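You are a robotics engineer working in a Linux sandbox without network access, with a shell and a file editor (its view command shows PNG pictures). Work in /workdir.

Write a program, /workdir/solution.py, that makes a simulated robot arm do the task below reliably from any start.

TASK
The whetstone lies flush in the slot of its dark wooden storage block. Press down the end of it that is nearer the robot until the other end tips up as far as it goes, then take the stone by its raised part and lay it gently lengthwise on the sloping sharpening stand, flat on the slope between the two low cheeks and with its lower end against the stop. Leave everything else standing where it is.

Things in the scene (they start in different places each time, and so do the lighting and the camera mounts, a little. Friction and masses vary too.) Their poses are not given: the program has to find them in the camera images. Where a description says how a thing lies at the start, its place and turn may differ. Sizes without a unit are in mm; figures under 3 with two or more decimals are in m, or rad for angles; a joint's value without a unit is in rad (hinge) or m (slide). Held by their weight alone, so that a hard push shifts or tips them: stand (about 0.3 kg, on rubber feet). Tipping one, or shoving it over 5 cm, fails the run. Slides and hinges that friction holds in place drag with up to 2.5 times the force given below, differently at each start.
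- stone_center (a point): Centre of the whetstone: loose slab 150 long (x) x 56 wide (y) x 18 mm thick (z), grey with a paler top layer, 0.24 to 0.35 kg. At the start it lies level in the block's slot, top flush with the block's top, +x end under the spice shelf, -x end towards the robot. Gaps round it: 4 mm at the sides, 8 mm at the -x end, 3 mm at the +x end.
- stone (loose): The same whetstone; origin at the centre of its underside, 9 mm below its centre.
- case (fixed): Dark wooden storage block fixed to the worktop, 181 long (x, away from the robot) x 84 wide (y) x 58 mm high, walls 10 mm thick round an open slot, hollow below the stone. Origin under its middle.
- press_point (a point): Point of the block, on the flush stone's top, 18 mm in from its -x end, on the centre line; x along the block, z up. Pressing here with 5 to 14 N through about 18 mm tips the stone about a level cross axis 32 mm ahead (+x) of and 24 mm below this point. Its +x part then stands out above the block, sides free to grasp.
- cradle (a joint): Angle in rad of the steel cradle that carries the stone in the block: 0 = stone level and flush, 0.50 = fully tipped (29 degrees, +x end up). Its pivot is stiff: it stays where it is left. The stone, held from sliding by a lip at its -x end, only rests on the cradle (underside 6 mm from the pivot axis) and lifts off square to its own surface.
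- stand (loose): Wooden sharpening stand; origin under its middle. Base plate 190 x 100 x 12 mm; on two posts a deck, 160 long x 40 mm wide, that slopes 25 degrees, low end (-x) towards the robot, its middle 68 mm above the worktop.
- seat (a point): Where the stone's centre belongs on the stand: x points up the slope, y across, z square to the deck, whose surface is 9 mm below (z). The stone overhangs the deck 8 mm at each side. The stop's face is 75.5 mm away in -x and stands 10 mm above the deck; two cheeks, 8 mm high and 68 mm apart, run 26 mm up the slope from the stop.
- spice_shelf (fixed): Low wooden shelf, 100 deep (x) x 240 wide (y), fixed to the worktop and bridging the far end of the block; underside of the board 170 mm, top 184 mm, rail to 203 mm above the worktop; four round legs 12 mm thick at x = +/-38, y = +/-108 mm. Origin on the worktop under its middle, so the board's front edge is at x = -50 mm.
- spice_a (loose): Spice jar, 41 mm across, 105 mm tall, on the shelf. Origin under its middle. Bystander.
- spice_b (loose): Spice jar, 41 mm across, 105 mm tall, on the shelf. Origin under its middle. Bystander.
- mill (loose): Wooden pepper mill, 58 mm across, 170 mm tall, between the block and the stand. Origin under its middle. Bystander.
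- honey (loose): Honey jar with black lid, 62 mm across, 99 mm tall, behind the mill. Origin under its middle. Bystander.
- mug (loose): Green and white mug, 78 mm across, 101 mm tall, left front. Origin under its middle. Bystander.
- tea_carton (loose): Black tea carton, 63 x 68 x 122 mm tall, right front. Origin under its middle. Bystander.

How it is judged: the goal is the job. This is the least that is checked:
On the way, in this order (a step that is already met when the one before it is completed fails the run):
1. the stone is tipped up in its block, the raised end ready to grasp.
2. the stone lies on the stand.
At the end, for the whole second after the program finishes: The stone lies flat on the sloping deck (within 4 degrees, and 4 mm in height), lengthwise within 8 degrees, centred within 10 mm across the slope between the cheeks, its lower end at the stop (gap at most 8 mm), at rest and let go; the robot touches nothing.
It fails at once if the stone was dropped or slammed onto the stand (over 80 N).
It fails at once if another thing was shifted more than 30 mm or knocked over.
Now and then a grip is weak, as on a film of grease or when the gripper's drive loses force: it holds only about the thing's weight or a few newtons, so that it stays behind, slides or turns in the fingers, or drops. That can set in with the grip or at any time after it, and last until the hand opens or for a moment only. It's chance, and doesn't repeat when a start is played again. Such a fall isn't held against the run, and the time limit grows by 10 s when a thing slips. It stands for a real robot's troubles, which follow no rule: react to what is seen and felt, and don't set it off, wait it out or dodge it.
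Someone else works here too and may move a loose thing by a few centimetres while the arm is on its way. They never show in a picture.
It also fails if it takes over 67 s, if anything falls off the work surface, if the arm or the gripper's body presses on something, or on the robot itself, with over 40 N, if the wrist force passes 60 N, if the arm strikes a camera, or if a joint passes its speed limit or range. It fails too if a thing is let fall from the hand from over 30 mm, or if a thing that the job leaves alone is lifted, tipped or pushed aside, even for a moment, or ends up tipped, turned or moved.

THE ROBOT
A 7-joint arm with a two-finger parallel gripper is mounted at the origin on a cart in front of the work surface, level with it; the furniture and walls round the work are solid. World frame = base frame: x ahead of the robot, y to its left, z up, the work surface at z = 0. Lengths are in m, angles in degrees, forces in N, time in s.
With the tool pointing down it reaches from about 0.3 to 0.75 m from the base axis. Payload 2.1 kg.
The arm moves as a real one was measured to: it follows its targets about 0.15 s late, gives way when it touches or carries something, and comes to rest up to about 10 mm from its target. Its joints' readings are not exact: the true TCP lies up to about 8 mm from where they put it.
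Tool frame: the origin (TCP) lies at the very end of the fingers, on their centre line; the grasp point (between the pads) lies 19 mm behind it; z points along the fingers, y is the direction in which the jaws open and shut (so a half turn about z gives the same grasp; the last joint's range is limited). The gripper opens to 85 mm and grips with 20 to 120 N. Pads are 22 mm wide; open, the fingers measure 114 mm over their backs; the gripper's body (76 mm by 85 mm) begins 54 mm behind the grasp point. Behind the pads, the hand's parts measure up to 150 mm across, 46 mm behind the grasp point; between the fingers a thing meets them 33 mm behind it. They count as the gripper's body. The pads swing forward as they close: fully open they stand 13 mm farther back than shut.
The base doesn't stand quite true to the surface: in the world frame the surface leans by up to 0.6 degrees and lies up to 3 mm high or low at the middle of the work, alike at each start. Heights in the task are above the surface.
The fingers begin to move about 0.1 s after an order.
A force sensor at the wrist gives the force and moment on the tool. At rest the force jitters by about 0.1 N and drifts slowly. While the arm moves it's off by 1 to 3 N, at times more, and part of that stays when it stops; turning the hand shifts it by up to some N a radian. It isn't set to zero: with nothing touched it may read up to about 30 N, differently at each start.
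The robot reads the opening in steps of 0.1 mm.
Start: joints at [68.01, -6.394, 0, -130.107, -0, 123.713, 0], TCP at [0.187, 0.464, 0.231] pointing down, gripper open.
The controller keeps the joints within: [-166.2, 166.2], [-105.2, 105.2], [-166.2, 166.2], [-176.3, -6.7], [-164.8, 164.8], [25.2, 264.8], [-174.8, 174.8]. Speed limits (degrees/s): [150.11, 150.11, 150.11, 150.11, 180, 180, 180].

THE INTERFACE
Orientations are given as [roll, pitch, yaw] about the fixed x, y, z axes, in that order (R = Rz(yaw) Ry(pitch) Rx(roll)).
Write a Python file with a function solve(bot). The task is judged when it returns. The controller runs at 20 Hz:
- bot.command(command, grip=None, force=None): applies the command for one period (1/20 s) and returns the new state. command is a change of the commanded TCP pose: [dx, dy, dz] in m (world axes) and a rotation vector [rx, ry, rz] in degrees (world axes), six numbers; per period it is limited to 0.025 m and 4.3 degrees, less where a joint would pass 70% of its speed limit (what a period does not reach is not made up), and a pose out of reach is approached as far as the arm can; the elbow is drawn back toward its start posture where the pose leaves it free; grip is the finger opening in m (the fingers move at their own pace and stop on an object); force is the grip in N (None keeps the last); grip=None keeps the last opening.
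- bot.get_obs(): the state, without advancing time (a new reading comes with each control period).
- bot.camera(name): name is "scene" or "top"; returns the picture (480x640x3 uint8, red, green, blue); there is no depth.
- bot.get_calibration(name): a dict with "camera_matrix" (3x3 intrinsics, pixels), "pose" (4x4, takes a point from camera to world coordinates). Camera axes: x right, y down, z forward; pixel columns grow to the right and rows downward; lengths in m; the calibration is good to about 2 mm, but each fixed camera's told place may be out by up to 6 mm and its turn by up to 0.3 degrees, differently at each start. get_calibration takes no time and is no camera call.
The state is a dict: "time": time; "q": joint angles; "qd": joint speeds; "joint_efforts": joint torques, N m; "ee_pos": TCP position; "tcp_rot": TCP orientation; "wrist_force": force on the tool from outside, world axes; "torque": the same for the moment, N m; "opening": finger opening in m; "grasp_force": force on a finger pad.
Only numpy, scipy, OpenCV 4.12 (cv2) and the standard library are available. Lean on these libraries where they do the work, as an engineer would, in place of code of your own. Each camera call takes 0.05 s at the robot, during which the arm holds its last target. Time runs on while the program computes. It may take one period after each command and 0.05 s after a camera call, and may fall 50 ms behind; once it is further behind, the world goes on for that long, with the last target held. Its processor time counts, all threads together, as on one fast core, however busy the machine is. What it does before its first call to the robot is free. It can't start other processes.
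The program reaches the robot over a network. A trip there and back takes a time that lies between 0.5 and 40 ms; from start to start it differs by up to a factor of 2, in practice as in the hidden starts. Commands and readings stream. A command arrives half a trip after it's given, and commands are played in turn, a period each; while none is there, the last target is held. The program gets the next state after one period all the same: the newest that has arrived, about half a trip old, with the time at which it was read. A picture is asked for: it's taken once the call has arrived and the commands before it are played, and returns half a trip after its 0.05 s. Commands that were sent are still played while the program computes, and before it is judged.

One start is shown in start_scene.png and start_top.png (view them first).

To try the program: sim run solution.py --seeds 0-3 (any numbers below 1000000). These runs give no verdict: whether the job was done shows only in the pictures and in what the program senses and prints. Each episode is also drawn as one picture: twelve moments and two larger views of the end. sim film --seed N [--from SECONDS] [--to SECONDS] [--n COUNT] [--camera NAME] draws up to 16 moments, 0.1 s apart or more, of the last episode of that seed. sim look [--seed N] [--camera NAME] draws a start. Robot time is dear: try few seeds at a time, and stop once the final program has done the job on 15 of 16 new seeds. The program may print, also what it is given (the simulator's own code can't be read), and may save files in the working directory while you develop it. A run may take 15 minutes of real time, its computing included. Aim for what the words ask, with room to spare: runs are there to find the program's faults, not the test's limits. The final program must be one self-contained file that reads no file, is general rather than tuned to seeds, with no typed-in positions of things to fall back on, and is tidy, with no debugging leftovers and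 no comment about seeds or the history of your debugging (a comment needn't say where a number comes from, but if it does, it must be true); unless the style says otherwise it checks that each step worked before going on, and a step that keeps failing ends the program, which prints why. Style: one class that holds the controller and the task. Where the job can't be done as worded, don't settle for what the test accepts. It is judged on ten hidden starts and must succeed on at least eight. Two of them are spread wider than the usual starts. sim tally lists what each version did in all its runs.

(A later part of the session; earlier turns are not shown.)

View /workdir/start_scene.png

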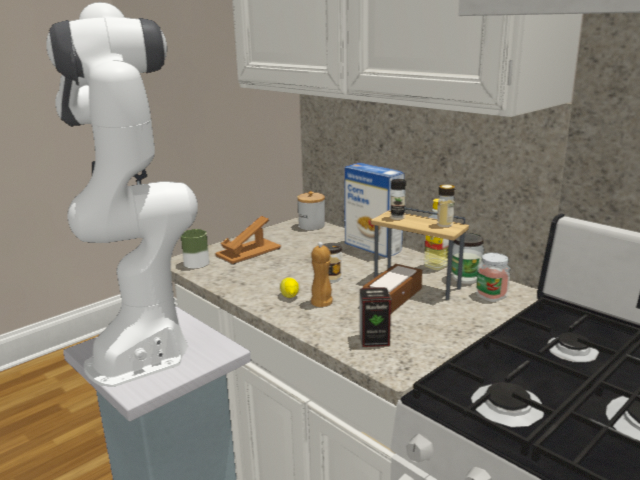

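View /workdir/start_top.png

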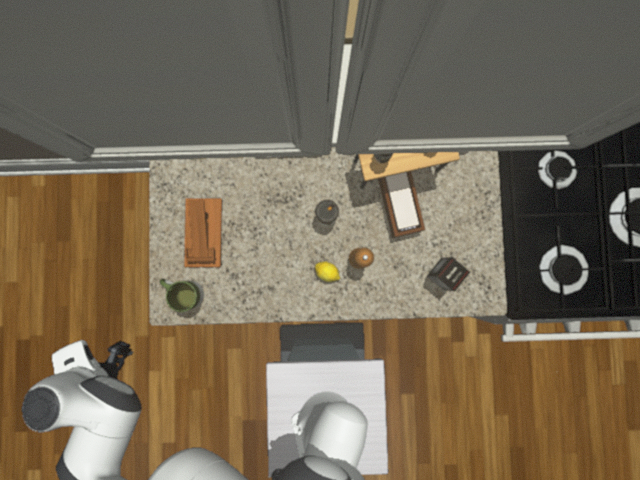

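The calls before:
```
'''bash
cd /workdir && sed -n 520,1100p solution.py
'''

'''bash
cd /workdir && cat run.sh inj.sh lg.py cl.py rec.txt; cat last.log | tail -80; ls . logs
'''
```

```text

    def feel(self, direction, limit, distance, speed=0.02):
        """Creep along a direction; True if a force of `limit` opposed it within the distance."""
        zero, start, origin = self.force(4), self.goal, self.state["ee_pos"]
        servo = np.eye(6)
        servo[:3, :3] -= np.outer(direction, direction)
        touched = False
        for travelled in np.arange(speed * PERIOD, distance + 0.02, speed * PERIOD):
            self.step(shifted(start, direction * travelled), servo)
            touched = (zero - self.force()) @ direction > limit
            if touched or (self.state["ee_pos"] - origin) @ direction > distance:
                break
        self.rebase()
        return touched

    def hand_empty(self):
        return self.state["opening"] < 0.045

    def grip_failing(self):
        return self.hand_empty() or self.state["grasp_force"] < 0.3 * SQUEEZE

    def check_held(self):
        if self.hand_empty():
            raise RuntimeError("the stone slipped out of the fingers")

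    # --------------------------------------------------------- perception

    def look(self):
        images = {name: self.bot.camera(name).astype(np.float32) for name in self.cameras}
        self.state = self.bot.get_obs()
        if self.white is None:
            middle = plan_view(self.cameras["top"], images["top"], 0)[15:90, 40:-40] + 1
            self.white = np.median(middle / middle[..., 1:2], axis=(0, 1)) * np.median(middle[..., 1])
        return {name: features(image / self.white) for name, image in images.items()}

    def cues(self, views, feature, parts, solids=(), names=("top", "scene")):
        return [(self.cameras[name], views[name][feature], parts, cover(self.cameras[name], solids, 2))
                for name in names]

    def stone_cues(self, views, solids):
        """The stone's silhouette and, lest it be taken for that, the edge of its pale top."""
        return (self.cues(views, "grey", STONE, solids, ["top"]) + self.cues(views, "pale", PALE_LAYER, solids, ["top"])
                + self.cues(views, "colour", STONE, solids, ["scene"])
                + self.cues(views, "colour", PALE_LAYER, solids, ["scene"]))

    def hand_solids(self):
        solids = arm_solids(self.state["q"]) + [apply(self.tool(), part) for part in hand_parts(self.state["opening"])]
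        return solids if self.in_hand is None else solids + [apply(self.held_pose(), STONE[0])]

    def held_pose(self):
        return self.tool() @ self.in_hand

    def survey(self):
        """Find the worktop, the stand and the block while the arm is out of view."""
        views = self.first = self.look()
        top, yaws, loose = self.cameras["top"], np.radians(span(63, 7)), (0.02, 0.02, 0.2)
        tints = cv2.blur(views["top"]["tints"], (5, 5))
        area = cover(top, [box(AREA_X, AREA_Y, (0,))]) > 0
        bare = blobs(area & (abs(tints[..., :2]) < (0.03, 0.045)).all(-1) & (tints[..., 2] < 0.7), 11)
        if not bare:
            raise RuntimeError("the worktop was not found")
        self.worktop = cv2.fillConvexPoly(np.zeros(area.shape, np.uint8), cv2.convexHull(np.vstack(bare[:2])), 1)

        _, start = match_template(plan_view(top, views["top"]["redness"], 0.012), stand_template, yaws)
        self.stand, _, share = fit_edges(self.cues(views, "wood", STAND, names=["top"]), level, start, loose, (5, 3, 2))
        if share < 0.5:
            raise RuntimeError("the stand was not found")
        _, start = match_template(plan_view(top, views["top"]["redness"], BLOCK_TOP), block_template, yaws)
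        board = [apply(level(start), SHELF[0])]
        cues = self.cues(views, "pale", FLUSH_FACE, board, ["top"]) + self.cues(views, "dark", BLOCK, board, ["top"])
        self.block, _, share = fit_edges(cues, level, start, loose, (4, 2, 1.5))
        if share < 0.4:
            raise RuntimeError("the block was not found")
        self.register_scene_camera(views)

    def register_scene_camera(self, views):
        """Correct the scene camera's pose so that it sees block and stand where the top camera does."""
        middle = frame(*(self.block[:3, 3] + self.stand[:3, 3]) / 2)
        cues = []
        for feature, pose, parts in (("wood", self.stand, STAND), ("wood", self.block, BLOCK),
                                     ("pale", self.block, FLUSH_FACE)):
            cues += self.cues(views, feature, [apply(relative(middle, pose), part) for part in parts], names=["scene"])
        eye = self.cameras["scene"]["pose"]
        _, shift = best_shift(cues, middle, grid(span(0.03, 0.002), span(0.03, 0.002), [0]) @ eye[:3, :3].T)
        seen, _, _ = fit_edges(cues, lambda p: middle @ frame(*p), np.r_[shift, 0, 0, 0], [0.006] * 3 + [0.008] * 3)
        self.cameras["scene"] = dict(self.cameras["scene"], pose=middle @ relative(seen, eye))

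    def find_bystanders(self, views, stone):
        """Each loose bystander as an upright cylinder (x, y, radius, height)."""
        top = self.cameras["top"]
        known = ([apply(self.block, part) for part in BLOCK + SHELF] + [apply(self.stand, part) for part in STAND]
                 + [apply(stone, STONE[0])])
        free = self.worktop & (1 - cover(top, known, 3))
        found = []
        for weights, radius, height in BYSTANDERS.values():
            likeness = np.maximum(views["top"]["tints"] @ np.float32(weights), 0) * free
            _, (x, y, _) = match_template(plan_view(top, likeness, 0.6 * height), disc_template)
            found.append((x, y, radius, height))
            free &= 1 - cover(top, [ring(radius, 0, height) + [x, y, 0]], 2)
        return found

    def furniture(self):
        """Points on the block's walls, the shelf and the stand."""
        walls = box_surface(BLOCK[0])
        walls = walls[(abs(walls[:, :2]) > (0.08, 0.0315)).any(1)]
        stand = np.vstack([box_surface(part) for part in STAND])
        x, y, z = apply(np.linalg.inv(SEAT), stand).T
        stand = stand[(x < -0.075) | (abs(y) > 0.033) | (z < -0.008)]  # open between the cheeks
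        shelf = [box_surface(part) for part in SHELF]
        return np.vstack([apply(self.block, np.vstack([walls] + shelf)), apply(self.stand, stand)])

    def obstacles(self, views, stone):
        """Points on everything that the hand has to keep clear of."""
        points = [self.furniture()]
        for x, y, radius, height in self.find_bystanders(views, stone):
            points += [ring(radius, *np.arange(0, height, 0.008)) + [x, y, 0]]
            points += [ring(r, height) + [x, y, 0] for r in np.linspace(0.005, radius, 4)]
        return np.vstack(points)

    def viewing_tilt(self, place, yaw):
        """Tilt of the hand at which the top camera sees the fingers past the wrist."""
        ray = place - self.cameras["top"]["pose"][:3, 3]
        return np.radians(34) + np.arctan2(ray[:2] @ [np.cos(yaw), np.sin(yaw)], -ray[2]).clip(0, 0.14)

    def sight_hand(self, base):
        """Show the shut hand to the cameras above a frame, and measure how far off the readings are."""
        self.opening, self.squeeze = 0.0, SQUEEZE
        pose = base @ frame(z=0.235, slope=self.viewing_tilt(base[:3, 3], heading(base))) @ DOWN
        here, there = self.tool(), shifted(pose, 0.035 * UP - 0.02 * base[:3, 0])
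        legs = [(shifted(here, UP * (0.26 - here[2, 3])), 0.2), (there, 0.3), (pose, 0.15)]
        if abs(bearing(there) - bearing(here)) > 0.7:
            # Swing round the base, hand upright, so that the elbow doesn't fold up.
            midway = (bearing(there) + bearing(here)) / 2
            legs.insert(1, (frame(yaw=midway) @ frame(0.44, 0, 0.27, slope=0.15) @ DOWN, 0.3))
        self.move(*legs)
        self.settle(0.004)
        for _ in range(2):
            views, tool = self.look(), self.tool()
            cues = self.cues(views, "dark", SHUT_HAND, [apply(tool, part) for part in WRIST])
            _, shift = best_shift(cues, tool, grid(span(0.024, 0.002), span(0.024, 0.002), span(0.016, 0.002)))
            seen, _, share = fit_edges(cues, lambda p: shifted(tool, p), shift, [0.005] * 3, (2, 1.5))
            if share > 0.3:
                self.offset = self.offset + seen[:3, 3] - tool[:3, 3] + self.sight_error
                self.sighted_at = seen[:2, 3]
                print("   hand", np.round(self.offset * 1e3, 1), round(share, 2))  #DBG
                return
            self.move((shifted(pose, 0.03 * (UP - base[:3, 0])), 0.1))
            self.settle(0.004)
        raise RuntimeError("the hand was not found in the pictures")

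    def track_stand(self, views, solids):
        """Find the stand again, since someone may have moved it; returns how far it has gone."""
        cues = self.cues(views, "wood", STAND, solids)
        shifts = grid(span(0.06, 0.003), span(0.06, 0.003), [0])
        tries = [(*best_shift(cues, self.stand @ frame(yaw=yaw), shifts), yaw) for yaw in np.radians(span(24, 4))]
        _, shift, yaw = max(tries, key=lambda found: found[0] - 0.1 * abs(found[2]))
        coarse = shifted(self.stand @ frame(yaw=yaw), shift)
        pose, count, _ = fit_edges(cues, lambda p: coarse @ level(p), np.zeros(3), (0.005, 0.005, 0.04))
        if count < 25:
            raise RuntimeError("the stand was lost from sight")
        moved = np.linalg.norm(apply(pose, STAND[0]) - apply(self.stand, STAND[0]), axis=1).max()
        print("   stand", np.round((pose[:2, 3] - self.stand[:2, 3]) * 1e3, 1), np.degrees(turn_between(self.stand, pose)[2]).round(1), count)  #DBG
        self.stand = pose
        return moved

    def track_held_stone(self, views, reach, trust):
        """Measure where the stone is in the hand; it may have slid, or turned about the pads.

        If it has not, an error of up to `reach` is put down to the readings, by the share `trust`.
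        """
        tool, before = self.tool(), self.held_pose()
        cues = self.stone_cues(views, self.hand_solids()[:-1])
        pads = tool @ frame(z=-0.014) @ DOWN

        def turned(angle):
            return pads @ frame(slope=angle) @ relative(pads, before)

        near = span(reach, 0.0025)
        score, shift = best_shift(cues, before, grid(near, near, near))
        sunk = grid(span(reach, 0.004), span(reach, 0.004), np.arange(-0.04, reach, 0.003))
        tries = [(*best_shift(cues, turned(angle), sunk), angle) for angle in np.radians(np.arange(-8, 81, 4))]
        best, slide, angle = max(tries, key=lambda found: found[0])
        slipped = best > score + 0.08
        start = np.r_[slide, angle] if slipped else np.r_[shift, 0]
        pose, count, share = fit_edges(cues, lambda p: shifted(turned(p[3]), p[:3]), start,
                                       [0.005] * 3 + [0.05] if slipped else [reach / 3] * 3 + [0.005], (1.5, 1.5, 1))
        print("   held", np.round((pose[:3, 3] - before[:3, 3]) * 1e3, 1), np.round(np.degrees(np.linalg.norm(turn_between(before, pose))), 1), "%.2f %.2f" % (score, best), np.round(slide * 1e3), np.degrees(angle).round(), count, round(share, 2))  #DBG
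        if share < 0.3:
            raise RuntimeError("the stone was not found in the hand")
        if slipped:
            self.in_hand = relative(tool, pose)
        else:
            self.offset = self.offset + trust * (pose - before)[:3, 3]
            self.sighted_at = tool[:2, 3]

    def stone_sights(self, views, anyway=()):
        """Per camera, where the stone may be: greyish pixels that have changed or lie within given solids."""
        sights = []
        for name, camera in self.cameras.items():
            tints = cv2.blur(views[name]["tints"], (3, 3))
            change = abs(cv2.blur(views[name]["image"] - self.first[name]["image"], (3, 3))).max(-1)
            plausible = (change > 0.06) | cover(camera, anyway)
            plausible &= (tints[..., 1] > -0.02) & (tints[..., 2] < 1.1)
            if name == "top":
                # Unlike a shadow on the speckled worktop, the stone is even and less yellow.
                darkness = cv2.GaussianBlur(views[name]["tints"][..., 2], (3, 3), 0)
                even = (cv2.blur(darkness ** 2, (7, 7)) - cv2.blur(darkness, (7, 7)) ** 2) < 0.016 ** 2
                even = cv2.morphologyEx(even.astype(np.uint8), cv2.MORPH_OPEN, np.ones((3, 3), np.uint8))
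                plausible &= cv2.dilate(even, None, iterations=5) | (tints[..., 1] > 0.045)
            plausible &= 1 - cover(camera, self.hand_solids(), 3)
            sights.append((camera, views[name]["colour"], plausible.astype(np.float32)))
        return sights

    def cradle_angle(self, views):
        """How far the stone is tipped in its block; None if the scene camera can't tell."""
        tries = grid(np.arange(0.1, FULL_TIP + 0.06, 0.0125), span(0.002, 0.002))
        poses = np.array([self.block @ cradled(angle) @ frame(x=slide) for angle, slide in tries])
        evidence = stone_evidence(self.stone_sights(views)[1:], poses)
        print("   cradle", " ".join("%d" % (100 * e) for e in evidence.reshape(-1, 3).max(1)[::2]))  #DBG
        return tries[evidence.argmax(), 0] if evidence.max() > 0.25 else None

    def find_stone(self, views):
        """The pose of the stone wherever it lies."""
        top, sights = self.cameras["top"], self.stone_sights(views, [apply(self.block, BLOCK[0])])
        solid = self.furniture()
        evidence, pose = search_stone(sights, self.block @ cradled(FULL_TIP), [0.015, 0.004, 0, 0.05, 0, 0], UP)
        print("   in cradle", round(evidence, 2), np.round(relative(self.block @ cradled(FULL_TIP), pose)[:3, 3] * 1e3))  #DBG
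        options = [(evidence + 0.1, pose, False)]  # the block hides part of it
        for blob in blobs(sights[0][2] * self.worktop, 9)[:2]:
            corners = cv2.boxPoints(cv2.minAreaRect(blob))
            middle = corners.mean(0)
            axis = max(corners[1] - corners[0], corners[2] - corners[1], key=np.linalg.norm)
            # It lies flat on the worktop, on the block or on the deck, or else it leans on something.
            for plane, leaning in ((frame(z=0.009), False), (frame(z=BLOCK_TOP + 0.009), False),
                                   (self.stand @ SEAT, False), (frame(z=0.06), True)):
                centre, ahead = apply(np.linalg.inv(plane), [unproject(top, p, plane) for p in (middle, middle + axis / 2)])
                if plane[2, 2] < 0.99 and (abs(centre[0]) > 0.09 or abs(centre[1]) > 0.04):
                    continue
                base = plane @ frame(*centre, np.arctan2(ahead[1] - centre[1], ahead[0] - centre[0]))
                ray = top["pose"][:3, 3] - base[:3, 3]
                reach = [0.025, 0.012, 0.05, 0.35, 0.9, 0.6] if leaning else [0.025, 0.012, 0, 0.2, 0, 0]
                evidence, pose = search_stone(sights, base, reach, ray / ray[2])
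                print("   option", plane[2, 3].round(3), round(evidence, 2), np.round(pose[:3, 3] * 1e3), np.round(Rotation.from_matrix(pose[:3, :3]).as_euler("ZYX", degrees=True)))  #DBG
                if min(clearance(pose, STONE, solid), apply(pose, STONE[0])[:, 2].min()) > -0.006:
< truncated lines 245-260 >
...    self.sight_hand(self.block @ frame(x=-0.01))
        ray = self.state["ee_pos"] - self.cameras["top"]["pose"][:3, 3]

        def at(x, z, roll):
            return self.block @ frame(x, 0, z, roll=roll) @ DOWN

        for x, firmness in ((-0.056, 24), (-0.051, 32), (-0.06, 38)):
            # Lean away from a bystander that stands close beside the block.
            roll = max(np.radians([0, 6, -6, 12, -12]), key=lambda r: min(
                clearance(at(x, z, r), hand_parts(0), things) for z in (0.04, 0.07, 0.1, 0.13)) - 0.03 * abs(r))
            print("   roll", np.degrees(roll))  #DBG
            self.move((at(x, max(0.14, self.tool()[2, 3] - 0.04), roll), 0.2), (at(x, 0.1, roll), 0.16),
                      (at(x, 0.073, roll), 0.07))
            self.settle(0.002, 0.6)
            zero = self.force(4)
            if not self.feel(-UP, 2.5, 0.05):
                raise RuntimeError("the fingers did not find the stone's top")
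            if flush:
                # The touch gives the height that the top camera can't tell.
                print("   touch z", round((BLOCK_TOP - self.tool()[2, 3]) * 1e3, 1))  #DBG
                self.sight_error = ray / ray[2] * (BLOCK_TOP - self.tool()[2, 3])
                self.offset = self.offset + self.sight_error
                flush = False
            felt = self.press(zero, firmness)
            self.move((at(x, 0.14, roll), 0.14), bump=np.inf)
            seen = self.cradle_angle(self.look())
            angle = felt if seen is None else seen
            self.say(f"pressed; the stone is tipped by {np.degrees(angle):.0f} degrees")
            print("   felt", np.degrees(felt).round(1))  #DBG
            if angle > FULL_TIP - 0.055:
                return self.block @ cradled(FULL_TIP)
        raise RuntimeError("the stone does not tip all the way")

    def press(self, zero, firmness):
        """Push down, drawing back with the turning stone, until the force rises at the stop; then ease off.

        Returns the cradle angle that the fingertips' place implies.
        """
        start, axes, top = self.goal, self.block[:3, :3], self.tool()[2, 3]
        lead, drag, sink = np.zeros(2), 0.0, 0.0
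        while sink < 0.075:
            height, push = self.tool()[2, 3], (self.force() - zero) @ axes
            if height > BLOCK_TOP - 0.009:
                drag = max(drag, push[2])
            if push[2] > np.clip(drag + 9, firmness, 40):
                break
            sink += 0.001
            lead += 0.0003 * (push[:2] - [0.3 * push[2], 0])
            self.step(shifted(start, axes @ [lead[0] - 0.4 * (top - height), lead[1], -sink]), NO_SERVO)
        self.hold(0.15)
        edge = apply(relative(self.block, self.tool()), [0.011, 0, 0])
        print("   press", np.round(apply(np.linalg.inv(self.block), self.tool()[:3, 3]) * 1e3, 1), round(drag, 1), np.round(push, 1))  #DBG
        self.move((shifted(start, self.offset - 0.006 * axes[:, 0] - 0.008 * UP), 0.14), servo=NO_SERVO, bump=np.inf)
        return min(np.linspace(0, FULL_TIP, 26), key=lambda a: abs(apply(np.linalg.inv(cradled(a)), edge)[2] - 0.009))

    def plan_grasp(self, stone, things):
        """The grasp across the stone with the most room round it: (tool pose, stone pose, opening)."""
        options = []
        for flip, along, lean, opening in itertools.product(
                (0, np.pi), (0.036, 0.048, 0.02, 0, -0.02), np.radians([0, -12, -24]), (WIDE, 0.07)):
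            pose = stone @ frame(yaw=flip)
            tool = pose @ frame(along, 0, -0.004, slope=lean) @ frame(z=-0.01) @ DOWN
            tips = apply(tool, box((-0.011, 0.011), (-0.035, 0.035), (-0.004,)))
            tool = shifted(tool, -tool[:3, 2] * max(0, 0.002 - tips[:, 2].min()))
            twist = abs((heading(tool @ DOWN) - bearing(tool) + np.pi) % (2 * np.pi) - np.pi)
            if twist > np.radians(115) or tool[2, 2] > -np.cos(np.radians(42)):
                continue
            room = min(clearance(tool @ frame(z=-back), hand_parts(opening), things) for back in (0, 0.03, 0.06))
            merit = min(room, 0.01) - 0.015 * abs(lean) - 0.05 * abs(along - 0.02) - 0.001 * twist + 0.2 * opening
            options.append((merit, room, tool, pose, opening))
        options = [option for option in options if option[1] > -0.002]
        if not options:
            raise RuntimeError("there is no room to grasp the stone")
        print("   grasp room", max(options, key=lambda option: option[0])[1])  #DBG
        return max(options, key=lambda option: option[0])[2:]

    def close_fingers(self, opening):
        for _ in range(2):
            self.opening = 0.0
            self.hold(0.55)
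            if not self.grip_failing() and self.state["opening"] < 0.062:
                return
            self.opening = opening
            self.hold(0.6)
        raise RuntimeError("the fingers have no firm hold of the stone")

    def pick(self, grasp, stone, opening):
        """Close on the stone and lift it clear of what it lay in or on."""
        self.opening, self.squeeze = opening, SQUEEZE
        above = grasp @ frame(z=-0.08)
        legs = [(above, 0.15), (grasp @ frame(z=-0.02), 0.09)]
        if self.tool()[2, 3] > 0.2:
            legs.insert(0, (shifted(above, UP * (0.23 - above[2, 3])), 0.2))
        self.move(*legs)
        zero = self.force(4)
        if not self.move((grasp, 0.04), until=lambda: np.linalg.norm(self.force() - zero) > 5):
            self.move((self.tool() @ frame(z=-0.003), 0.05))
        self.settle(0.002, 0.5)
        self.close_fingers(opening)
        # The jaws centre the stone and square it up; only its place and slope between them are kept.
        seen = relative(self.tool() @ DOWN, stone)
        self.in_hand = DOWN @ frame(seen[0, 3], 0, seen[2, 3], slope=np.arcsin(seen[2, 0]))

        # Under the shelf the stone must be drawn back before it can go up.
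        corners = apply(relative(self.block, stone), STONE[0])
        beneath = abs(corners[:, 1]).min() < 0.14
        back = -self.block[:3, 0] * max(0, corners[:, 0].max() - SHELF_EDGE + 0.016) * beneath
        start = shifted(self.goal, self.offset)
        lift = [(shifted(start, 0.02 * UP), 0.05), (shifted(start, 0.05 * UP), 0.08),
                (shifted(start, 0.06 * UP + back), 0.08), (shifted(start, 0.1 * UP + 1.1 * back), 0.14)]

        def going_wrong():
            low = self.tool()[2, 3] < start[2, 3] + 0.04
            return self.hand_empty() or (low and self.grip_failing()) or np.linalg.norm(self.force() - zero) > 20

        if not self.move(*lift, until=going_wrong, bump=np.inf):
            if not self.hand_empty():
                way_back = [(pose, 0.06) for pose, _ in lift[::-1] if pose[2, 3] < self.tool()[2, 3]]
                self.move(*way_back, (start, 0.06), until=lambda: self.force()[2] - zero[2] > 6, bump=np.inf)
            self.in_hand = None
            raise RuntimeError("the stone did not come up with the hand")
        self.say("holding the stone")

    def over_seat(self, gap, height, pitch):
        """Tool pose that holds the stone's heel `gap` from the stop, `height` straight above the deck."""
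        heel = self.stand @ SEAT @ HEEL @ frame(x=gap, slope=pitch)
        return shifted(heel @ np.linalg.inv(self.in_hand @ HEEL), height * UP)

    def carry(self):
        """Bring the stone above the stand and look at both."""
        tilt = self.viewing_tilt(self.stand[:3, 3], heading(self.stand))
        view = self.stand @ frame(0.015, 0, 0.225, slope=tilt) @ DOWN
        here = shifted(self.goal, self.offset)
        legs = [(view, 0.16)]
        if np.linalg.norm(here[:2, 3] - view[:2, 3]) > 0.08:
            legs = [(shifted(pose, UP * (CARRY_HEIGHT - pose[2, 3])), speed)
                    for pose, speed in ((here, 0.22), (view, 0.28))] + legs
        self.move(*legs, until=self.hand_empty)
        self.settle(0.003)
        self.check_held()
        views = self.look()
        self.track_held_stone(views, reach=0.0175, trust=1.0)
        self.track_stand(views, self.hand_solids())

    def seat(self):
        """Touch the deck above the cheeks, slide down just clear of it to the stop, and set the stone down."""
        gap, pitch = 0.038, np.radians(1.2)
        zero = self.force(4)
        self.move((self.over_seat(gap, 0.055, pitch), 0.16), (self.over_seat(gap, 0.028, pitch), 0.08),
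                  until=lambda: self.hand_empty() or self.force()[2] - zero[2] > 6)
        self.settle(0.002, 0.6)
        self.check_held()
        views = self.look()
        self.track_held_stone(views, reach=0.005, trust=0.5)
        if self.track_stand(views, self.hand_solids()) > 0.007:
            raise RuntimeError("the stand has been moved")
        if self.hand_tilt_at_seat() < 0:
            raise RuntimeError("the stone has shifted in the fingers")
        self.move((self.over_seat(gap, 0.011, pitch), 0.05))
        self.settle(0.0012, 0.5)
        self.check_held()
        self.report("hover")  #DBG
        if not self.feel(-UP, 2.0, 0.028):
            raise RuntimeError("the stone did not touch the deck")
        self.report("touch")  #DBG
        deck = self.stand @ SEAT
        along, _, normal = deck[:3, :3].T
        height = relative(deck, self.held_pose() @ HEEL)[2, 3] + 0.009
        self.trim[:3] += 0.004 * UP  # takes back what the command had run ahead into the deck
        self.move((shifted(self.over_seat(gap - 0.003, 0, pitch), (height + 0.003) * normal), 0.05))
        self.settle(0.001, 0.4)
        self.report("raised")  #DBG
        ok = self.feel(-along, 1.8, gap + 0.007)
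        self.trim[:3] += 0.002 * along
        self.report("slid %s" % ok)  #DBG
        if self.track_stand(self.look(), self.hand_solids()) > 0.012:
            raise RuntimeError("the stand has been moved")
        if not self.feel(-normal, 4.0, 0.018):
            raise RuntimeError("the deck does not carry the stone")
        self.report("down")  #DBG

    def report(self, text):  #DBG
        rel = relative(self.stand @ SEAT, self.held_pose())  #DBG
        self.say(f"{text} {np.round(apply(rel, HEEL[:3, 3]) * 1e3 + [75.5, 0, 9], 1)} {np.round(np.degrees(turn_between(np.eye(4), rel)), 1)}")  #DBG

    def hand_tilt_at_seat(self):
        """How far the hand would lean back towards the robot with the stone flat on the deck."""
        return np.arcsin(self.over_seat(0, 0, 0)[:3, 2] @ self.stand[:3, 0])

    def lay_down_turned(self):
        """Stand a stone that has swung down on its heel, and let it turn back in a light grip."""
        pitch = np.arctan2(*relative(self.stand @ SEAT, self.held_pose())[[2, 0], 0])
        gap = 0.024
        self.move((self.over_seat(gap, 0.035, pitch), 0.1), (self.over_seat(gap, 0.012, pitch), 0.05),
                  until=self.hand_empty)
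        self.settle(0.002, 0.5)
        self.check_held()
        zero = self.force(4)
        if not self.feel(-UP, 3.0, 0.035):
            raise RuntimeError("the stone's heel did not touch the deck")
        self.report("heel")  #DBG
        self.opening, self.squeeze = 0.0555, 20.0  # the drive locks: it must be backed off to ease the grip
        heel, start = self.held_pose() @ HEEL, shifted(self.goal, self.offset)
        pads = relative(heel, start @ frame(z=-0.014))[:3, 3]
        tilt, sink = np.arcsin(start[:3, 2] @ self.stand[:3, 0]), 0.0
        for share in np.clip(np.arange(-0.1, 1.3, 0.02), 0, 1):
            load = self.force()[2] - zero[2]
            if load > 25:
                break
            sink = np.clip(sink + 0.0002 * (6 + 3 * share - load), -0.015, 0.025)
            centre = apply(heel @ frame(slope=-share * pitch), pads) - sink * UP - self.offset
            hand = frame(*centre, heading(self.stand), tilt + share * (np.radians(8) - tilt))
            self.step(hand @ DOWN @ frame(z=0.014), NO_SERVO)
        self.goal = shifted(self.goal, 0.003 * UP)

    def withdraw(self):
        """Let go, back off along the fingers and take the arm out of the top camera's view."""
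        self.in_hand, self.opening = None, 0.074
        self.hold(0.4)
        self.rebase()
        clear = shifted(self.goal, self.offset) @ frame(z=-0.055 if self.tool()[2, 3] < 0.2 else 0)
        side = np.copysign(max(abs(clear[1, 3]), 0.27), clear[1, 3])
        self.move((clear, 0.08), (shifted(clear, UP * max(0, 0.25 - clear[2, 3])), 0.2),
                  (frame(AREA_X[0], side, CARRY_HEIGHT, np.sign(side) * 0.3, 0.15) @ DOWN, 0.25), bump=25)
        self.hold(0.25)

    def is_seated(self, stone):
        on_deck = relative(self.stand @ SEAT, stone)
        ends = apply(on_deck, [[-0.075, 0, 0], [0.075, 0, 0]])
        lower, upper = ends[np.argsort(ends[:, 0])]
        gap = lower[0] + 0.0755
        print("   seated?", np.round(lower * 1e3 + [75.5, 0, 0], 1), np.round(upper * 1e3, 1), np.degrees(np.arccos(abs(on_deck[2, 2]))).round(1))  #DBG
        return (-0.005 < gap < 0.0065 and abs(lower[1]) < 0.008 and abs(upper[1]) < 0.011
                and abs(on_deck[2, 3]) < 0.004 and abs(on_deck[2, 2]) > np.cos(np.radians(4)))

    def is_sunk_in_block(self, stone):
        in_block = relative(self.block, stone)
        return (abs(in_block[:3, 3]) < (0.03, 0.012, BLOCK_TOP)).all() and abs(in_block[2, 0]) < 0.38

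    def take_and_lay(self, stone, views):
        """One attempt, from wherever the stone lies or from the hand."""
        if self.in_hand is None:
            grasp, stone, opening = self.plan_grasp(stone, self.obstacles(views, stone))
            if np.linalg.norm(grasp[:2, 3] - self.sighted_at) > 0.1:
                self.sight_hand(frame(*grasp[:2, 3], 0, bearing(grasp)))
            self.pick(grasp, stone, opening)
        self.carry()
        if self.hand_tilt_at_seat() > 0:
            self.seat()
        else:
            self.say("the stone has turned in the fingers")
            self.lay_down_turned()

    def run(self):
        self.survey()
        views = self.first
        stone = self.tip_stone(views, flush=True)
        for _ in range(ATTEMPTS):
            try:
                self.take_and_lay(stone, views)
            except RuntimeError as trouble:
                self.say(trouble)
                if self.in_hand is not None and not self.hand_empty():
                    continue
            self.withdraw()
            views = self.look()
            stone = self.find_stone(views)
            self.track_stand(views, [apply(stone, STONE[0])])
            if self.is_seated(stone):
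                self.say("done: the stone lies on the stand against the stop")
                return
            self.say("the stone is not in its seat yet")
            if self.is_sunk_in_block(stone):
                stone = self.tip_stone(views, flush=False)
        raise RuntimeError(f"the stone is not in its seat after {ATTEMPTS} attempts")


def solve(bot):
    task = Task(bot)
    try:
        task.run()
    except RuntimeError as trouble:
        task.say(f"giving up: {trouble}")
```

```text
#!/bin/bash
# usage: run.sh prog seeds
cat $1 rec.txt > dev.py; sim run dev.py --seeds $2 | tee last.log
python3 - <<'P'
import re,os
for b in re.split(r"(?m)^(?=seed \d+:)",open("last.log").read()):
    m=re.match(r"seed (\d+):",b);k=re.search(r"KEY (\d+)",b)
    if m and k: os.rename(f"logs/k{k[1]}.pkl",f"logs/s{m[1]}.pkl")
P
#!/bin/bash
(cat solution.py; echo "INJECT=$1") > inj.py; ./run.sh inj.py $2 | grep -v -e "picture:" -e "option" -e "(no)" -e "   cradle" -e felt -e roll | cut -c1-170
import pickle,numpy as np,sys
from vis import *
np.set_printoptions(precision=1,suppress=True,linewidth=200)
d=pickle.load(open(f"logs/s{sys.argv[1]}.pkl","rb"));t0,t1,k=float(sys.argv[2]),float(sys.argv[3]),int(sys.argv[4])
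yaw=float(sys.argv[5]) if len(sys.argv)>5 else 0
R=frame(yaw=yaw)[:3,:3]
L=d["log"];c=np.cumsum([l[0][:3] for l in L],0)+L[0][3]["ee_pos"]
for i,l in enumerate(L):
    o=l[3]
    if t0<=o["time"]<=t1 and i%k==0: print("%.2f"%o["time"],o["ee_pos"]@R*1e3,(c[i]-o["ee_pos"])@R*1e3,(o["wrist_force"]-L[0][3]["wrist_force"])@R,np.round((o["torque"]-L[0][3]["torque"])@R*100),o["tcp_rot"],"%.1f %.0f"%(o["opening"]*1e3,o["grasp_force"]))
from rp import *
import solution as M
lim=np.array([150]*4+[180]*3)
for f in sys.argv[2:]:
    d=pickle.load(open(f"logs/s{f}.pkl","rb"));t=M.Task(RB(d))
    import io,contextlib
    with contextlib.redirect_stdout(io.StringIO()): t.survey()
    by=t.find_bystanders(t.first,t.block@M.cradled(0))
    P={"shelf":np.vstack([M.box_surface(M.apply(t.block,p)) for p in M.SHELF]),"things":np.vstack([M.ring(r,*np.linspace(0,h,12))+[x,y,0] for x,y,r,h in by])}
    nt=[n["state"]["time"] for n in d["notes"]];best={}
    L=[l[3] for l in d["log"]]
    for k,o in enumerate(L):
        if k%2:continue
        n=d["notes"][min(np.searchsorted(nt,o["time"]),len(nt)-1)];t.state=o;t.offset=n["offset"]
        for name,pts in P.items():
            for part,S in(("hand",[M.apply(t.tool(),p) for p in M.hand_parts(o["opening"])]),("arm",M.arm_solids(o["q"])[2:])):
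                c=M.clearance(np.eye(4),S,pts)
                if c<best.get((part,name),(1,))[0]: best[part,name]=(c,o["time"])
        if sys.argv[1]=="v" and k%10==0: print("%.1f"%o["time"],np.round(o["q"]),np.round(abs(o["qd"])/lim*100),np.round(o["ee_pos"]*1e3))
    sp=np.array([(abs(o["qd"])/lim).max() for o in L]);q=np.array([o["q"] for o in L])
    print(f,{a+"-"+b:"%.0f@%.1f"%(v[0]*1e3,v[1]) for (a,b),v in best.items()},"fast",sorted({round(o["time"]) for o,s in zip(L,sp) if s>.62}),np.round(q.min(0)),np.round(q.max(0)))


# ---- development recorder ----
import pickle as _pk, traceback as _tb
class _Rec:
    def __init__(s,b): s.b=b; s.log=[]; s.pics=[]; s.notes=[]
    t0=None;over=False;zero=0
    def command(s,c,grip=None,force=None):
        inj=globals().get("INJECT",{}).get("%05d"%(abs(s.b.get_calibration("top")["pose"][0,3])*1e8%1e5)) if "INJECT" in globals() else None
        if inj and s.log and not s.over:
            o=s.log[-1][3]
            if s.t0 is None and o["grasp_force"]>80 and o["opening"]>.045: s.t0=o["time"]
            if s.t0 is not None and o["time"]>s.t0+inj[0]:
                s.zero=s.zero+1 if o["grasp_force"]<.1 else 0
                if o["time"]>s.t0+inj[0]+inj[1] or grip>.06 or s.zero>4: s.over=True;print("   [injection %.1f-%.1f]"%(s.t0+inj[0],o["time"]))
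                else: grip,force=inj[2],20
        o=s.b.command(c,grip=grip,force=force); s.log.append((np.array(c),grip,force,o)); return o
    def get_obs(s): return s.b.get_obs()
    def camera(s,n):
        im=s.b.camera(n); s.pics.append((n,s.b.get_obs(),im)); return im
    def get_calibration(s,n): return s.b.get_calibration(n)
_solve=solve
import copy as _cp
if "Task" in globals():
    _look=Task.look
    def _l(self,*a,**k):
        v=_look(self,*a,**k)
        self.bot.notes.append({k:_cp.deepcopy(x) for k,x in self.__dict__.items() if k not in("bot","forces","first","worktop")})
        return v
    Task.look=_l
def solve(bot):
    r=_Rec(bot);cal={n:bot.get_calibration(n) for n in("top","scene")}
    try: _solve(r)
    except BaseException: print(_tb.format_exc()[-600:])
    k="%05d"%(abs(cal["top"]["pose"][0,3])*1e8%1e5); print("KEY",k)
    _pk.dump(dict(log=r.log,pics=r.pics,cal=cal,notes=r.notes),open("/workdir/logs/k%s.pkl"%k,"wb"))
       held [ 2.3 -1.5 -0.6] 0.0 0.89 0.87 [ 4.  0. -4.] 0.0 120 0.93
       stand [0.9 1.2] 0.9 62
     49.8 s  hover [43.1 -0.7  7.5] [-0.  -1.4  0.1]
     50.5 s  touch [38.3 -0.4  2.2] [ 0.1 -1.2  0.3]
     51.3 s  raised [37.9 -1.2  2.2] [-0.1 -1.4 -0. ]
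     53.7 s  slid True [-5.4 -1.7  8. ] [-0.2 -1.5  0.8]
       stand [-4.4  0.5] -0.9 65
     54.7 s  down [-3.8 -2.3  1.8] [ 0.3 -1.1  1.1]
       in cradle 0.28 [3. 4. 0.]
       option 0.009 0.51 [ 477. -256.    9.] [-19.   0.   0.]
       option 0.067 0.61 [ 472. -248.   67.] [-16.   0.   0.]
          (no)
       option 0.076 0.96 [ 472. -244.   76.] [-14. -25.   0.]
       option 0.06 0.97 [ 471. -244.   77.] [-13. -24.  -3.]
       option 0.009 0.25 [442. 277.   9.] [-157.    0.    0.]
          (no)
       option 0.067 0.37 [468. 262.  67.] [-154.    0.    0.]
       option 0.06 0.61 [475. 278.  57.] [-136.   -9.   33.]
       stand [-0.9 -1. ] 0.2 123
       seated? [0.5 1.  1. ] [75.   1.4  0.3] 0.4
     58.7 s  done: the stone lies on the stand against the stop
    KEY 12360
seed 6: ran (54.73 s, 3.41 s of it while the program computed)
  peaks (forces smoothed over 0.04 s; joint_speed as a share of its limit): {'wrist_N': 29.89, 'joint_speed': 0.68}
  printed:
       hand [-6.3 -0.7 -0.8] 0.73
       roll 6.000000000000001
       touch z -2.9
       press [-71.9  -0.5  38.7] 15.9 [ 2.9  0.4 25.6]
       cradle 12 13 14 14 14 14 14 15 16 18 20 25 30 37 44 49 50 50 46
     13.1 s  pressed; the stone is tipped by 29 degrees
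       felt 28.6
       grasp room 0.007878849684590697
     19.5 s  holding the stone
       [injection 20.9-21.3]
     22.4 s  the stone slipped out of the fingers
       in cradle 0.25 [ 4. -4.  0.]
       option 0.009 0.82 [452. 101.   9.] [-14.   0.   0.]
       option 0.067 0.38 [448.  96.  67.] [-14.   0.   0.]
       option 0.06 0.82 [452. 100.  17.] [-15.  -0. -34.]
          (no)
       option 0.009 0.25 [ 469. -162.    9.] [-11.   0.   0.]
       option 0.067 0.35 [ 430. -147.   67.] [-12.   0.   0.]
       option 0.06 0.46 [ 434. -152.   47.] [-10. -20. -34.]
          (no)
       stand [0.  0.3] 0.0 182
       seated? [ -25.4 -223.9  -27. ] [  33.2 -248.8  -89.4] 25.0
     25.2 s  the stone is not in its seat yet
       grasp room 0.03
       hand [-6.5 -4.  -5.8] 0.82
     35.5 s  holding the stone
       held [ 4.2  2.6 -5. ] 0.2 0.67 0.63 [ 4.  0. -1.] 4.0 99 0.78
       stand [0.2 1.4] -0.0 137
       held [-1.5 -2.  -0.1] 0.2 0.70 0.70 [0. 0. 2.] 4.0 103 0.84
       stand [-0.5 -0. ] 0.3 87
     44.0 s  hover [42.9 -0.1  9.8] [ 0.2 -1.4  0.1]
     45.0 s  touch [37.8 -0.2 -2.3] [ 0.  -1.3  0.2]
     45.8 s  raised [37.7  2.4 -1.3] [-0.1 -1.4 -0.3]
     47.8 s  slid True [ 0.2 -0.2  0.7] [-0.  -1.5 -0. ]
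       stand [-0.6  0.3] -0.1 82
     49.0 s  down [-1.1 -2.8 -1.8] [ 0.1 -1.4 -0.2]
       in cradle 0.25 [ 4. -3. -0.]
       option 0.009 0.48 [479. 352.   9.] [-177.    0.    0.]
       option 0.067 0.6 [477. 337.  67.] [-177.    0.    0.]
          (no)
       option 0.076 0.85 [476. 334.  76.] [178.  25.   1.]
       option 0.06 0.86 [472. 332.  84.] [177.  25.  21.]
       option 0.009 0.25 [ 470. -162.    9.] [-11.   0.   0.]
       option 0.067 0.35 [ 430. -147.   67.] [-12.   0.   0.]
       option 0.06 0.48 [ 432. -151.   39.] [ -9. -25. -34.]
          (no)
       stand [-1.5  0. ] 0.6 118
       seated? [ 1.4 -5.4 -0.6] [75.8 -1.5 -0.5] 0.4
     52.8 s  done: the stone lies on the stand against the stop
    KEY 90682
seed 1 drawn, picture: /workdir/pics/film_37_1.png
seed 3 drawn, picture: /workdir/pics/film_37_3.png
seed 5 drawn, picture: /workdir/pics/film_37_5.png
seed 6 drawn, picture: /workdir/pics/film_37_6.png
4 run
.:
base.py
cap.log
cap.py
cl.py
data
dev.py
e1.py
e2.py
e3.py
ed.py
fm.py
hm.py
inj.py
inj.sh
last.log
lay.py
lg.py
logs
looks
mont.py
ob.py
off.py
p0.py
pics
pv.py
rec.txt
rect.py
ren.py
rp.py
run.sh
solution.py
start_scene.png
start_top.png
t1.py
t10.py
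t2.py
t3.py
t4.py
t5.py
t6.py
t7.py
t8.py
t9.py
task.py
vis.py
z.py

logs:
s0.pkl
s1.pkl
s2.pkl
s3.pkl
s4.pkl
s5.pkl
s6.pkl
s7.pkl
```

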